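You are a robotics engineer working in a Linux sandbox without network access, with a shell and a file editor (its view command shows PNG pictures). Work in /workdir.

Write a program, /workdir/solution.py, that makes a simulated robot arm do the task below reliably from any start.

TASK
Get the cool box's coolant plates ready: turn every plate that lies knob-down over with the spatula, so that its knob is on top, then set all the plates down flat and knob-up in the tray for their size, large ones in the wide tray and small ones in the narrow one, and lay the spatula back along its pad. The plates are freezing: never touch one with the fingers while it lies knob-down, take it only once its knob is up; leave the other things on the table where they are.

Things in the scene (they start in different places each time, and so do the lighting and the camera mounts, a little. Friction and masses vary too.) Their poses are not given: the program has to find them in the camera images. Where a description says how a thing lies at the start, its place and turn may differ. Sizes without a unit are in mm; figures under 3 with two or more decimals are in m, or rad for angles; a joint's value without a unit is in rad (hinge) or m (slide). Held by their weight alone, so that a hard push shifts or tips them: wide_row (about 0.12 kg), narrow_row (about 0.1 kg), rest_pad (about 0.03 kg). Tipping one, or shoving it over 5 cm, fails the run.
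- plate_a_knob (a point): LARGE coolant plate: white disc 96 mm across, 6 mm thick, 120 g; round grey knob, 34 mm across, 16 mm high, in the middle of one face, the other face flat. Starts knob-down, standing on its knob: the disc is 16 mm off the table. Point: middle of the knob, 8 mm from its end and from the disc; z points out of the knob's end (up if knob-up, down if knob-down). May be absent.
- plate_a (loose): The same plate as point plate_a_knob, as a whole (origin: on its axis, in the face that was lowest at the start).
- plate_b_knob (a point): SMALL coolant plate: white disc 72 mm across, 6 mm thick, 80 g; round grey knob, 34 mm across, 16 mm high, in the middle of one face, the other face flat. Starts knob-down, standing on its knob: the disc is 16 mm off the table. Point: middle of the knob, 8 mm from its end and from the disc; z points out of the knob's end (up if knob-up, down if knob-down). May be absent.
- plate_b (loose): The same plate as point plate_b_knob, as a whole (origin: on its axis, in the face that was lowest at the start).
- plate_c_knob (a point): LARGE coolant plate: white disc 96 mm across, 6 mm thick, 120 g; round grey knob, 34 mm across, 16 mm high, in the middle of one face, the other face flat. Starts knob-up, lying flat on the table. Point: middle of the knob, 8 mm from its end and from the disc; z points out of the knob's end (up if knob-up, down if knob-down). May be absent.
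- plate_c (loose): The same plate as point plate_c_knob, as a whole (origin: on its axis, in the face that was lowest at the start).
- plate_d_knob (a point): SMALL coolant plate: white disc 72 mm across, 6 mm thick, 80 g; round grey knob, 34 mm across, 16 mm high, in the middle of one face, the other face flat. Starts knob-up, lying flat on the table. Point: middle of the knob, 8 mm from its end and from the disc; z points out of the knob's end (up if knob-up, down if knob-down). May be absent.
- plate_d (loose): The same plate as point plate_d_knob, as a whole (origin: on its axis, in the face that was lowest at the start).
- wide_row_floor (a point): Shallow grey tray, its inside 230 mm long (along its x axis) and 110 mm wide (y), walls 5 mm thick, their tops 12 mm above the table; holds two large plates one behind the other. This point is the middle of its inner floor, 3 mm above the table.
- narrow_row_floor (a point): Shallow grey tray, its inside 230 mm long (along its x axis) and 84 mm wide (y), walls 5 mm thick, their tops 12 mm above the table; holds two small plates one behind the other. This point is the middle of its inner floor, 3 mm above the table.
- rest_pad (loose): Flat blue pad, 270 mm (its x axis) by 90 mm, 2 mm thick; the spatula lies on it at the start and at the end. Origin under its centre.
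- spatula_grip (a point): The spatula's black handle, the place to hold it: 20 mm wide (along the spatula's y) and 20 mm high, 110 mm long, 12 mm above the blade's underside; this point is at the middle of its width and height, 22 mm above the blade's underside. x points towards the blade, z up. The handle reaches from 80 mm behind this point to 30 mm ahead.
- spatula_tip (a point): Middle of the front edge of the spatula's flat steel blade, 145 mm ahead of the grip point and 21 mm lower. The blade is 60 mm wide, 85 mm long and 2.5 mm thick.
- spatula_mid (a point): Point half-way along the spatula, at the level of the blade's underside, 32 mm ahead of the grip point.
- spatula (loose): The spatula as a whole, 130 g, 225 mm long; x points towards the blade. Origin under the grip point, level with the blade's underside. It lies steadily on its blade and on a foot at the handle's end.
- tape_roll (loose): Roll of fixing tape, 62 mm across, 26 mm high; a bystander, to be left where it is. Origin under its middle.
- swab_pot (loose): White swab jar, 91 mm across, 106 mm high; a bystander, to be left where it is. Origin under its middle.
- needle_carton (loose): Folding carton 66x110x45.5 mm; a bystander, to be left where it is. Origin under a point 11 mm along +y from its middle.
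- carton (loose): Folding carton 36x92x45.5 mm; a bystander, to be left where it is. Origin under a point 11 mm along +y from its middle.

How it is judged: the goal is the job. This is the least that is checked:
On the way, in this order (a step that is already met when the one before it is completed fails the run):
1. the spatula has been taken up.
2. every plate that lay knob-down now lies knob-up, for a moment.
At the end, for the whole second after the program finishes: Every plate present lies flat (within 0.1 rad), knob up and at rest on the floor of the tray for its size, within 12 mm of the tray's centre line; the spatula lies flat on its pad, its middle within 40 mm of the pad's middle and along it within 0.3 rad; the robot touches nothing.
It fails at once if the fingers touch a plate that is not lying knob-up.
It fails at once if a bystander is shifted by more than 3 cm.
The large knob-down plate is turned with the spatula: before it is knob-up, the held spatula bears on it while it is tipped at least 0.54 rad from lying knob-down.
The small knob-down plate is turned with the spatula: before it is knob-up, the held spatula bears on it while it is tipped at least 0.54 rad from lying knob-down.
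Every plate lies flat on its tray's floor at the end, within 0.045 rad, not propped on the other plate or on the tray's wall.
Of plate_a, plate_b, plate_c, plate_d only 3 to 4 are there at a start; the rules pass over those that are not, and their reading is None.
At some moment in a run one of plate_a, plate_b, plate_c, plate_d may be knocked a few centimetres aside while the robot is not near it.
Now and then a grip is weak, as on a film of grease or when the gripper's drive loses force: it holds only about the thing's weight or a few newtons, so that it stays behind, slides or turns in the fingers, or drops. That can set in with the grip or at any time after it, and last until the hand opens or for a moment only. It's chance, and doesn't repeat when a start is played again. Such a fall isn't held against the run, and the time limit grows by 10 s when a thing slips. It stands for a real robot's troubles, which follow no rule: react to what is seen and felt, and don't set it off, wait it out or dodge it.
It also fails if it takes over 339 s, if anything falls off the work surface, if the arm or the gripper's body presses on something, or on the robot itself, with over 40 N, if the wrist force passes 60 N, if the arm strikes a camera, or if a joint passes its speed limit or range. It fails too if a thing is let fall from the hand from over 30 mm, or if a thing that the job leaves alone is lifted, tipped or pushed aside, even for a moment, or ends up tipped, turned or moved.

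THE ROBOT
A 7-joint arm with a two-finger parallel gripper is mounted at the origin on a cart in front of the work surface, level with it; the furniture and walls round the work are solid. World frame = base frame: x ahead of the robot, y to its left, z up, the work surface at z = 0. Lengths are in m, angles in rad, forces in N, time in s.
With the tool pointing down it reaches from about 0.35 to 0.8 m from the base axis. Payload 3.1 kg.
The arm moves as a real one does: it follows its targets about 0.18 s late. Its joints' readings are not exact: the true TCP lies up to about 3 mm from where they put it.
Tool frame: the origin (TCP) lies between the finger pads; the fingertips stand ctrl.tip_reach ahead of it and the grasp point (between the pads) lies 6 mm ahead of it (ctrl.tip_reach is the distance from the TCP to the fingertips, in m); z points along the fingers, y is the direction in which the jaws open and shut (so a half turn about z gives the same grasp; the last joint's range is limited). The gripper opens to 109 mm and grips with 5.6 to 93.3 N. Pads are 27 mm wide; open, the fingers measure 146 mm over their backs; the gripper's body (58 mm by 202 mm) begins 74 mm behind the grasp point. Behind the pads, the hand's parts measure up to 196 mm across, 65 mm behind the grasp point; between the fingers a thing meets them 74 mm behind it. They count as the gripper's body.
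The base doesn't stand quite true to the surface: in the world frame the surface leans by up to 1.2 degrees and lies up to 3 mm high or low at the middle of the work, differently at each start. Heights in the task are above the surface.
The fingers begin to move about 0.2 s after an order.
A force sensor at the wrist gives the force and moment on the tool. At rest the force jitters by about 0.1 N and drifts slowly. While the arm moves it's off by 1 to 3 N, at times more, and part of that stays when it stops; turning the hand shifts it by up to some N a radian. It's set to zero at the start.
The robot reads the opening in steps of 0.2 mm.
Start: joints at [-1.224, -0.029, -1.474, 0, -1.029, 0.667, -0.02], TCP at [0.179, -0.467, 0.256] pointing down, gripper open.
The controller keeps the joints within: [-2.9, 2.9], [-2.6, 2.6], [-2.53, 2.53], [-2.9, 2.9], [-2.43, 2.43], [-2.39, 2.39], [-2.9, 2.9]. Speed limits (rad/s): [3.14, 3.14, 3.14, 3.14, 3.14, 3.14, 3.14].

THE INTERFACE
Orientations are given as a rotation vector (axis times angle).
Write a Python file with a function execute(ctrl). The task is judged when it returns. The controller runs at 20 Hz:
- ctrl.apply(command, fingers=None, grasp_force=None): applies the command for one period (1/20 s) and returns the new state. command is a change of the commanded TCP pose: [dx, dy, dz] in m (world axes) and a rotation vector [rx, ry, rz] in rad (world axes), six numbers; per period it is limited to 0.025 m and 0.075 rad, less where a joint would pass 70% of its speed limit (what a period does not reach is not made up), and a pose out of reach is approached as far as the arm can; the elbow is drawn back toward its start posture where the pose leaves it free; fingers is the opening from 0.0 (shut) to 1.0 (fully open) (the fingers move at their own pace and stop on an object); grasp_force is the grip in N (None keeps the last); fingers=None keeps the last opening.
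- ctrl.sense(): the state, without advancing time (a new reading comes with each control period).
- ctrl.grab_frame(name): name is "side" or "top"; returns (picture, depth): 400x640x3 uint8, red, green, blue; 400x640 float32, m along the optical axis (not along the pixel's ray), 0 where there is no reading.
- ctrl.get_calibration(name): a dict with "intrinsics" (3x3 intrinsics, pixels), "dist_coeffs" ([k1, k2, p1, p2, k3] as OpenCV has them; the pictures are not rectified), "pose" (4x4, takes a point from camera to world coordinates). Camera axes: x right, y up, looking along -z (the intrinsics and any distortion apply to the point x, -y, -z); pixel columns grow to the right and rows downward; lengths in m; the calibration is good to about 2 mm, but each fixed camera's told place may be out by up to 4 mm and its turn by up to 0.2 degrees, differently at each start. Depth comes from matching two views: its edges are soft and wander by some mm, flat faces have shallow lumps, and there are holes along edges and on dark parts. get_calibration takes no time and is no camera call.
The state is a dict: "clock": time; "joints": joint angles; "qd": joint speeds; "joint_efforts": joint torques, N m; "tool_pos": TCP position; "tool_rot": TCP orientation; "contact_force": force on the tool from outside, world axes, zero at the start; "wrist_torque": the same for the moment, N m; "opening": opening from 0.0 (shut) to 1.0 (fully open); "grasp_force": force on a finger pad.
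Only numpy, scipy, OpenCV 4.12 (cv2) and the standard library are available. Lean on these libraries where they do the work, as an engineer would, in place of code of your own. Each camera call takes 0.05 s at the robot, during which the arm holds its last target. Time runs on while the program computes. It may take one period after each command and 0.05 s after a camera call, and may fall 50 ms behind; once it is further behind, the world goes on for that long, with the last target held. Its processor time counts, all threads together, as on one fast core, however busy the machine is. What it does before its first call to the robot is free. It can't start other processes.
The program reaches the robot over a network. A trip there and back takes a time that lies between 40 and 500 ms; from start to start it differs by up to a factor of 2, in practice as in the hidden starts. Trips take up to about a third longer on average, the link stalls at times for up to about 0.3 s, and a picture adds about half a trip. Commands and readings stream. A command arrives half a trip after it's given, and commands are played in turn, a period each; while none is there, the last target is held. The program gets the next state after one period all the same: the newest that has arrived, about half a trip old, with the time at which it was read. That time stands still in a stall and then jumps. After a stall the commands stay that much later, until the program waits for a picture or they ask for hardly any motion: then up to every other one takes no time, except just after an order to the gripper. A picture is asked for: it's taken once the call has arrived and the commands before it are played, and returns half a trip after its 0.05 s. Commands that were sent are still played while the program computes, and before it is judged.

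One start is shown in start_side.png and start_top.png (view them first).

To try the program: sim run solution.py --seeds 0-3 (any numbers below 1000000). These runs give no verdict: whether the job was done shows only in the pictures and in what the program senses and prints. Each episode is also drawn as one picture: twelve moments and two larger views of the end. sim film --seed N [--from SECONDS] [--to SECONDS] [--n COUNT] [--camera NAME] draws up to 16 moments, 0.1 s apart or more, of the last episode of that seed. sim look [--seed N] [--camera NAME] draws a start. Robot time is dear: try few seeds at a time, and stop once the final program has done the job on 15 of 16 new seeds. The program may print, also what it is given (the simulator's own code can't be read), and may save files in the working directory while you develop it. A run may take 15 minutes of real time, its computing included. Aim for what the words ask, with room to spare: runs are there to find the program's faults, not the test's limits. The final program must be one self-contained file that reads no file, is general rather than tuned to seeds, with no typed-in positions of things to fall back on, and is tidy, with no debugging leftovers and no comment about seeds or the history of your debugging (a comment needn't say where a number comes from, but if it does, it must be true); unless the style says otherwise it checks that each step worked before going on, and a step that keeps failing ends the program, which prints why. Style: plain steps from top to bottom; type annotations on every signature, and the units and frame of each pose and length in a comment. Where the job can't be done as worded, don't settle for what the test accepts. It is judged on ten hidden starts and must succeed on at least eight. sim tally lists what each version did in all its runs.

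View /workdir/start_side.png

View /workdir/start_top.png

```bash
cd /workdir; ls -la; sim --help; sim run --help; sim film --help; sim look --help; nproc; python3 -c "import numpy, scipy, cv2; print(numpy.__version__, scipy.__version__, cv2.__version__)"; pip list 2>/dev/null
```

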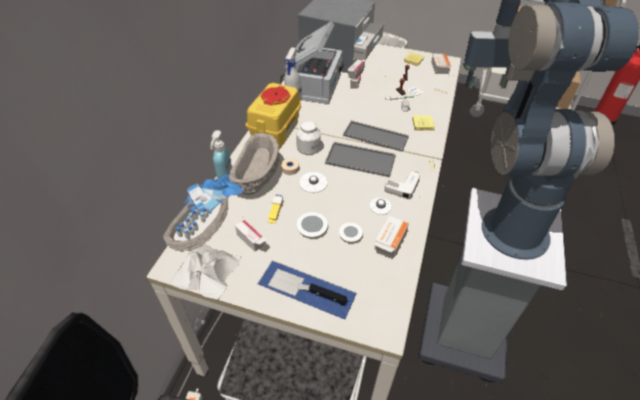

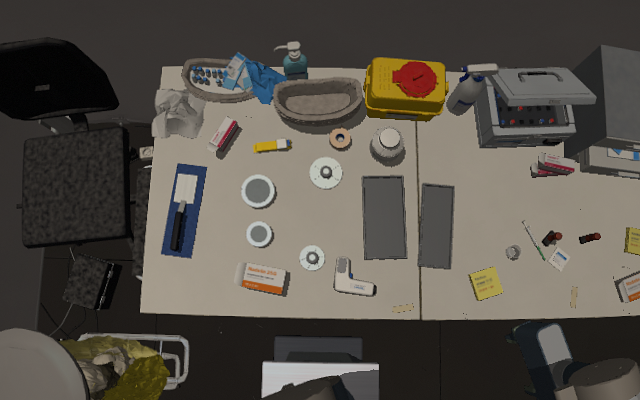

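```text
total 576
drwxr-xr-x  3 agent agent   4096 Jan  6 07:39 .
drwxr-xr-x 23 root  root    4096 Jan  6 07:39 ..
drwxr-xr-x  2 agent agent   4096 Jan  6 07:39 pics
-rw-r--r--  1 agent agent 271784 Jan  1  1970 start_side.png
-rw-r--r--  1 agent agent 302145 Jan  1  1970 start_top.png
usage: sim [-h] {run,look,film,tally} ...

positional arguments:
  {run,look,film,tally}

options:
  -h, --help            show this help message and exit
usage: sim run [-h] [--seeds SEEDS] [--film] program

positional arguments:
  program

options:
  -h, --help     show this help message and exit
  --seeds SEEDS
  --film
usage: sim film [-h] [--seed SEED] [--from START] [--to STOP] [--n N]
                [--camera CAMERA]

options:
  -h, --help       show this help message and exit
  --seed SEED
  --from START
  --to STOP
  --n N
  --camera CAMERA
usage: sim look [-h] [--seed SEED] [--camera CAMERA]

options:
  -h, --help       show this help message and exit
  --seed SEED
  --camera CAMERA
4
2.3.5 1.16.1 4.12.0
```

```bash
cd /workdir; mkdir -p dev data; cat > dev/grab.py <<'E'
import numpy as np, pickle, os, time
def execute(ctrl):
    d={}
    s=ctrl.sense(); print(s, ctrl.tip_reach, [a for a in dir(ctrl) if not a.startswith('_')])
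    for n in ("top","side"):
        d[n+'_cal']=ctrl.get_calibration(n)
        d[n]=[]
        for i in range(4):
            d[n].append(ctrl.grab_frame(n)); print(ctrl.sense()['clock'])
    print(d['top_cal'],d['side_cal'])
    k=len(os.listdir('/workdir/data'))
    pickle.dump(d,open(f'/workdir/data/g{k}_{int(time.time()*1000)%100000}.pkl','wb'))
E
time sim run dev/grab.py --seeds 0-3; ls data pics
```

```text
seed 0: ran (3.77 s)
  peaks (forces smoothed over 0.04 s; joint_speed as a share of its limit): {'wrist_N': 0.64, 'joint_speed': 0.0}
  printed:
    {'clock': 0.0, 'joints': array([-1.22397569e+00, -2.21224204e-02, -1.48628622e+00,  1.34974404e-03,
           -1.03172527e+00,  6.67137921e-01, -1.99570547e-02]), 'qd': array([-0.00167673, -0.00617528,  0.00462171, -0.00041205,  0.00439822,
            0.00191465,  0.00045018]), 'joint_efforts': array([-2.85305336e-01, -4.79835068e+01,  4.94229409e+01, -2.59353244e+00,
            3.75963123e+00, -9.08062436e-02,  3.68300758e-03]), 'tool_pos': array([ 0.17760508, -0.46012184,  0.24580593]), 'tool_rot': array([-1.76941584, -2.57566518, -0.02121539]), 'contact_force': array([0., 0., 0.]), 'wrist_torque': array([-0.00440827, -0.00285143, -0.00663074]), 'grasp_force': 0.0, 'opening': 1.0005485463521668} 0.017 ['IKError', 'apply', 'get_calibration', 'grab_frame', 'sense', 'tip_reach']
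    0.2333
    0.5333
    0.85
    1.1417
    1.45
    1.7833
    2.0833
    2.3833
    {'intrinsics': array([[480.96966238,   0.        , 313.8030219 ],
           [  0.        , 480.96966238, 196.01707428],
           [  0.        ,   0.        ,   1.        ]]), 'dist_coeffs': array([-0.13316127,  0.        ,  0.        ,  0.        ,  0.        ]), 'pose': array([[-0.00286192,  0.97736415, -0.2115446 ,  0.35323356],
           [-0.99994738, -0.0048809 , -0.00902246,  0.04591998],
           [-0.00985075,  0.21150765,  0.9773267 ,  1.33555185],
           [ 0.        ,  0.        ,  0.        ,  1.        ]])} {'intrinsics': array([[447.76521111,   0.        , 323.74272497],
           [  0.        , 447.76521111, 186.00808458],
           [  0.        ,   0.        ,   1.        ]]), 'dist_coeffs': array([-0.04587041,  0.        ,  0.        ,  0.        ,  0.        ]), 'pose': array([[-0.95769953,  0.19603409, -0.21067096,  0.29836284],
           [-0.28746851, -0.68522472,  0.66920022,  1.02461485],
           [-0.0131709 ,  0.701454  ,  0.71259302,  1.11231842],
           [ 0.        ,  0.        ,  0.        ,  1.        ]])}
seed 1: ran (3.45 s)
  peaks (forces smoothed over 0.04 s; joint_speed as a share of its limit): {'wrist_N': 0.04, 'joint_speed': 0.0}
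  printed:
    {'clock': 0.0, 'joints': array([-1.22413159e+00, -2.18232289e-02, -1.47456900e+00,  1.21028512e-03,
           -1.03181494e+00,  6.67334140e-01, -2.00114719e-02]), 'qd': array([-0.0016584 , -0.00015047,  0.00259477,  0.00186399,  0.00181052,
            0.00184712,  0.00112329]), 'joint_efforts': array([ 7.25362597e-01, -4.87575130e+01,  5.30339711e+01, -2.33540092e+00,
            3.89981940e+00, -1.34962294e-01,  3.70513008e-03]), 'tool_pos': array([ 0.17906806, -0.46458957,  0.2515344 ]), 'tool_rot': array([-1.77466626, -2.58300142, -0.01093648]), 'contact_force': array([0., 0., 0.]), 'wrist_torque': array([ 0.00654328, -0.01497072,  0.00442924]), 'grasp_force': 0.0, 'opening': 1.0005485463521668} 0.017 ['IKError', 'apply', 'get_calibration', 'grab_frame', 'sense', 'tip_reach']
    0.1917
    0.4583
    0.725
    1.0167
    1.2833
    1.5417
    1.8167
    2.075
    {'intrinsics': array([[480.96966238,   0.        , 313.8030219 ],
           [  0.        , 480.96966238, 196.01707428],
           [  0.        ,   0.        ,   1.        ]]), 'dist_coeffs': array([-0.13316127,  0.        ,  0.        ,  0.        ,  0.        ]), 'pose': array([[-0.01896729,  0.98501296, -0.1714343 ,  0.37707677],
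           [-0.99980237, -0.01766477,  0.00912015,  0.05079908],
           [ 0.00595512,  0.17157341,  0.98515334,  1.33386047],
           [ 0.        ,  0.        ,  0.        ,  1.        ]])} {'intrinsics': array([[447.76521111,   0.        , 323.74272497],
           [  0.        , 447.76521111, 186.00808458],
           [  0.        ,   0.        ,   1.        ]]), 'dist_coeffs': array([-0.04587041,  0.        ,  0.        ,  0.        ,  0.        ]), 'pose': array([[-0.96231237,  0.2018645 , -0.18222413,  0.33411745],
           [-0.27173697, -0.68746913,  0.67345766,  1.04336631],
           [ 0.01067373,  0.69759367,  0.71641409,  1.12517313],
           [ 0.        ,  0.        ,  0.        ,  1.        ]])}
seed 2: ran (3.49 s)
  peaks (forces smoothed over 0.04 s; joint_speed as a share of its limit): {'wrist_N': 0.07, 'joint_speed': 0.0}
  printed:
    {'clock': 0.0, 'joints': array([-1.22387623e+00, -2.18898283e-02, -1.47455079e+00,  1.42832479e-03,
           -1.03189590e+00,  6.67395164e-01, -1.99925068e-02]), 'qd': array([ 0.00169045,  0.00074944,  0.0015827 , -0.00155665,  0.00133393,
            0.00045854,  0.00040415]), 'joint_efforts': array([-5.21449481e-01, -4.83170527e+01,  5.30586331e+01, -2.68213530e+00,
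            3.97461295e+00, -1.67070995e-01, -6.02611464e-04]), 'tool_pos': array([ 0.1792676 , -0.46446812,  0.25156922]), 'tool_rot': array([-1.77437   , -2.58329894, -0.01126287]), 'contact_force': array([0., 0., 0.]), 'wrist_torque': array([ 0.0016479 ,  0.00859721, -0.00468236]), 'grasp_force': 0.0, 'opening': 1.0005485463521668} 0.017 ['IKError', 'apply', 'get_calibration', 'grab_frame', 'sense', 'tip_reach']
    0.1917
    0.475
    0.7583
    1.0167
    1.3
    1.575
    1.8333
    2.1167
    {'intrinsics': array([[480.96966238,   0.        , 313.8030219 ],
           [  0.        , 480.96966238, 196.01707428],
           [  0.        ,   0.        ,   1.        ]]), 'dist_coeffs': array([-0.13316127,  0.        ,  0.        ,  0.        ,  0.        ]), 'pose': array([[-0.02416113,  0.97756031, -0.20926559,  0.33476932],
           [-0.99948147, -0.02807722, -0.01576263,  0.02396243],
           [-0.02128451,  0.20877623,  0.97773179,  1.35468038],
           [ 0.        ,  0.        ,  0.        ,  1.        ]])} {'intrinsics': array([[447.76521111,   0.        , 323.74272497],
           [  0.        , 447.76521111, 186.00808458],
           [  0.        ,   0.        ,   1.        ]]), 'dist_coeffs': array([-0.04587041,  0.        ,  0.        ,  0.        ,  0.        ]), 'pose': array([[-0.95695253,  0.19340856, -0.21641391,  0.31608233],
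           [-0.28916234, -0.69962783,  0.65338047,  1.0202782 ],
           [-0.02503982,  0.68783285,  0.7254371 ,  1.12822807],
           [ 0.        ,  0.        ,  0.        ,  1.        ]])}
seed 3: ran (3.79 s)
  peaks (forces smoothed over 0.04 s; joint_speed as a share of its limit): {'wrist_N': 0.63, 'joint_speed': 0.0}
  printed:
    {'clock': 0.0, 'joints': array([-1.22381949e+00, -2.19957563e-02, -1.48631888e+00,  1.47719621e-03,
           -1.03150419e+00,  6.67121449e-01, -1.99840932e-02]), 'qd': array([ 0.00081423, -0.0042877 ,  0.00609568, -0.00168599,  0.00292365,
           -0.00299777,  0.00012073]), 'joint_efforts': array([-9.53514540e-01, -4.86750044e+01,  4.93620696e+01, -2.83379885e+00,
            3.64486782e+00, -3.21270370e-02,  4.20627857e-03]), 'tool_pos': array([ 0.17775985, -0.46014834,  0.24574244]), 'tool_rot': array([-1.76923792, -2.57595221, -0.02130421]), 'contact_force': array([0., 0., 0.]), 'wrist_torque': array([-0.00435484, -0.00605401, -0.00925763]), 'grasp_force': 0.0, 'opening': 1.0005485463521668} 0.017 ['IKError', 'apply', 'get_calibration', 'grab_frame', 'sense', 'tip_reach']
    0.2167
    0.525
    0.8333
    1.1417
    1.4583
    1.7667
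    2.075
    2.4
    {'intrinsics': array([[480.96966238,   0.        , 313.8030219 ],
           [  0.        , 480.96966238, 196.01707428],
           [  0.        ,   0.        ,   1.        ]]), 'dist_coeffs': array([-0.13316127,  0.        ,  0.        ,  0.        ,  0.        ]), 'pose': array([[-0.01216147,  0.97674402, -0.21406358,  0.32826389],
           [-0.99984987, -0.01452107, -0.00945384,  0.03446112],
           [-0.01234242,  0.21391647,  0.97677398,  1.34378942],
           [ 0.        ,  0.        ,  0.        ,  1.        ]])} {'intrinsics': array([[447.76521111,   0.        , 323.74272497],
           [  0.        , 447.76521111, 186.00808458],
           [  0.        ,   0.        ,   1.        ]]), 'dist_coeffs': array([-0.04587041,  0.        ,  0.        ,  0.        ,  0.        ]), 'pose': array([[-9.41976859e-01,  2.40889872e-01, -2.33776958e-01,
             2.75583547e-01],
           [-3.35677631e-01, -6.76715752e-01,  6.55268127e-01,
             1.02610431e+00],
           [-3.53094877e-04,  6.95721108e-01,  7.18311921e-01,
             1.10923938e+00],
           [ 0.00000000e+00,  0.00000000e+00,  0.00000000e+00,
             1.00000000e+00]])}
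4 run
data:
g0_47265.pkl
g1_47466.pkl
g2_47647.pkl
g3_48015.pkl

pics:

real	0m13.997s
user	0m0.029s
sys	0m0.011s
```

```bash
cd /workdir; sed -i 's/; print(s, ctrl.*$//; s/; print(ctrl.sense.*$//; /print(d/d' dev/grab.py; sim run dev/grab.py --seeds 4-11 | grep seed; 
cat > dev/vis.py <<'E'
import numpy as np, cv2, pickle, glob
def cloud(depth,cal):
    K,D,T=cal['intrinsics'],cal['dist_coeffs'],cal['pose']
    v,u=np.mgrid[0:400,0:640]
    n=cv2.undistortPoints(np.stack([u,v],-1).reshape(-1,1,2).astype(np.float64),K,D).reshape(400,640,2)
    P=np.stack([n[...,0]*depth,-n[...,1]*depth,-depth],-1)
    return P@T[:3,:3].T+T[:3,3]
def proj(P,cal):
    K,D,T=cal['intrinsics'],cal['dist_coeffs'],cal['pose']
    c=(P-T[:3,3])@T[:3,:3]
    x=c[...,0]/-c[...,2]; y=c[...,1]/c[...,2]
    f=1+D[0]*(x*x+y*y)
    return np.stack([K[0,0]*x*f+K[0,2],K[1,1]*y*f+K[1,2]],-1).astype(np.float32)
def ortho(img,cal,z=0,res=0.001,interp=cv2.INTER_CUBIC):
    xs=np.arange(0.95,0.25,-res); ys=np.arange(0.6,-0.5,-res)
    X,Y=np.meshgrid(xs,ys,indexing='ij')
    uv=proj(np.stack([X,Y,0*X+z],-1),cal)
    return cv2.remap(img,uv[...,0],uv[...,1],interp)
files=sorted(glob.glob('/workdir/data/g*.pkl'),key=lambda f:int(f.split('/g')[-1].split('_')[0]))
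if __name__=='__main__':
    ims=[]
    for f in files:
        d=pickle.load(open(f,'rb'))
        ims.append(ortho(d['top'][0][0],d['top_cal'],res=0.0016)[...,::-1])
    cv2.imwrite('pics/o1.png',np.vstack([np.hstack(ims[i:i+2]) for i in (0,2,4)]))
    cv2.imwrite('pics/o2.png',np.vstack([np.hstack(ims[i:i+2]) for i in (6,8,10)]))
    d=pickle.load(open(files[0],'rb'))
    out=[]
    for n in('top','side'):
        dep=d[n][0][1]; Z=cloud(dep,d[n+'_cal'])[...,2]
        c=cv2.applyColorMap(np.clip((Z+0.015)/0.06*255,0,255).astype(np.uint8),cv2.COLORMAP_JET); c[dep==0]=0
        out.append(np.hstack([ortho(d[n][0][0],d[n+'_cal'],res=.0012)[...,::-1],ortho(c,d[n+'_cal'],res=.0012,interp=0)]))
    cv2.imwrite('pics/o3.png',np.vstack(out))
E
python3 dev/vis.py
```

View /workdir/pics/o1.png

View /workdir/pics/o2.png

View /workdir/pics/o3.png

```text
seed 4: ran (3.41 s)
seed 5: ran (3.27 s)
seed 6: ran (4.25 s)
seed 7: ran (3.74 s)
seed 8: ran (3.28 s)
seed 9: ran (3.61 s)
seed 10: ran (3.67 s)
seed 11: ran (3.03 s)
```

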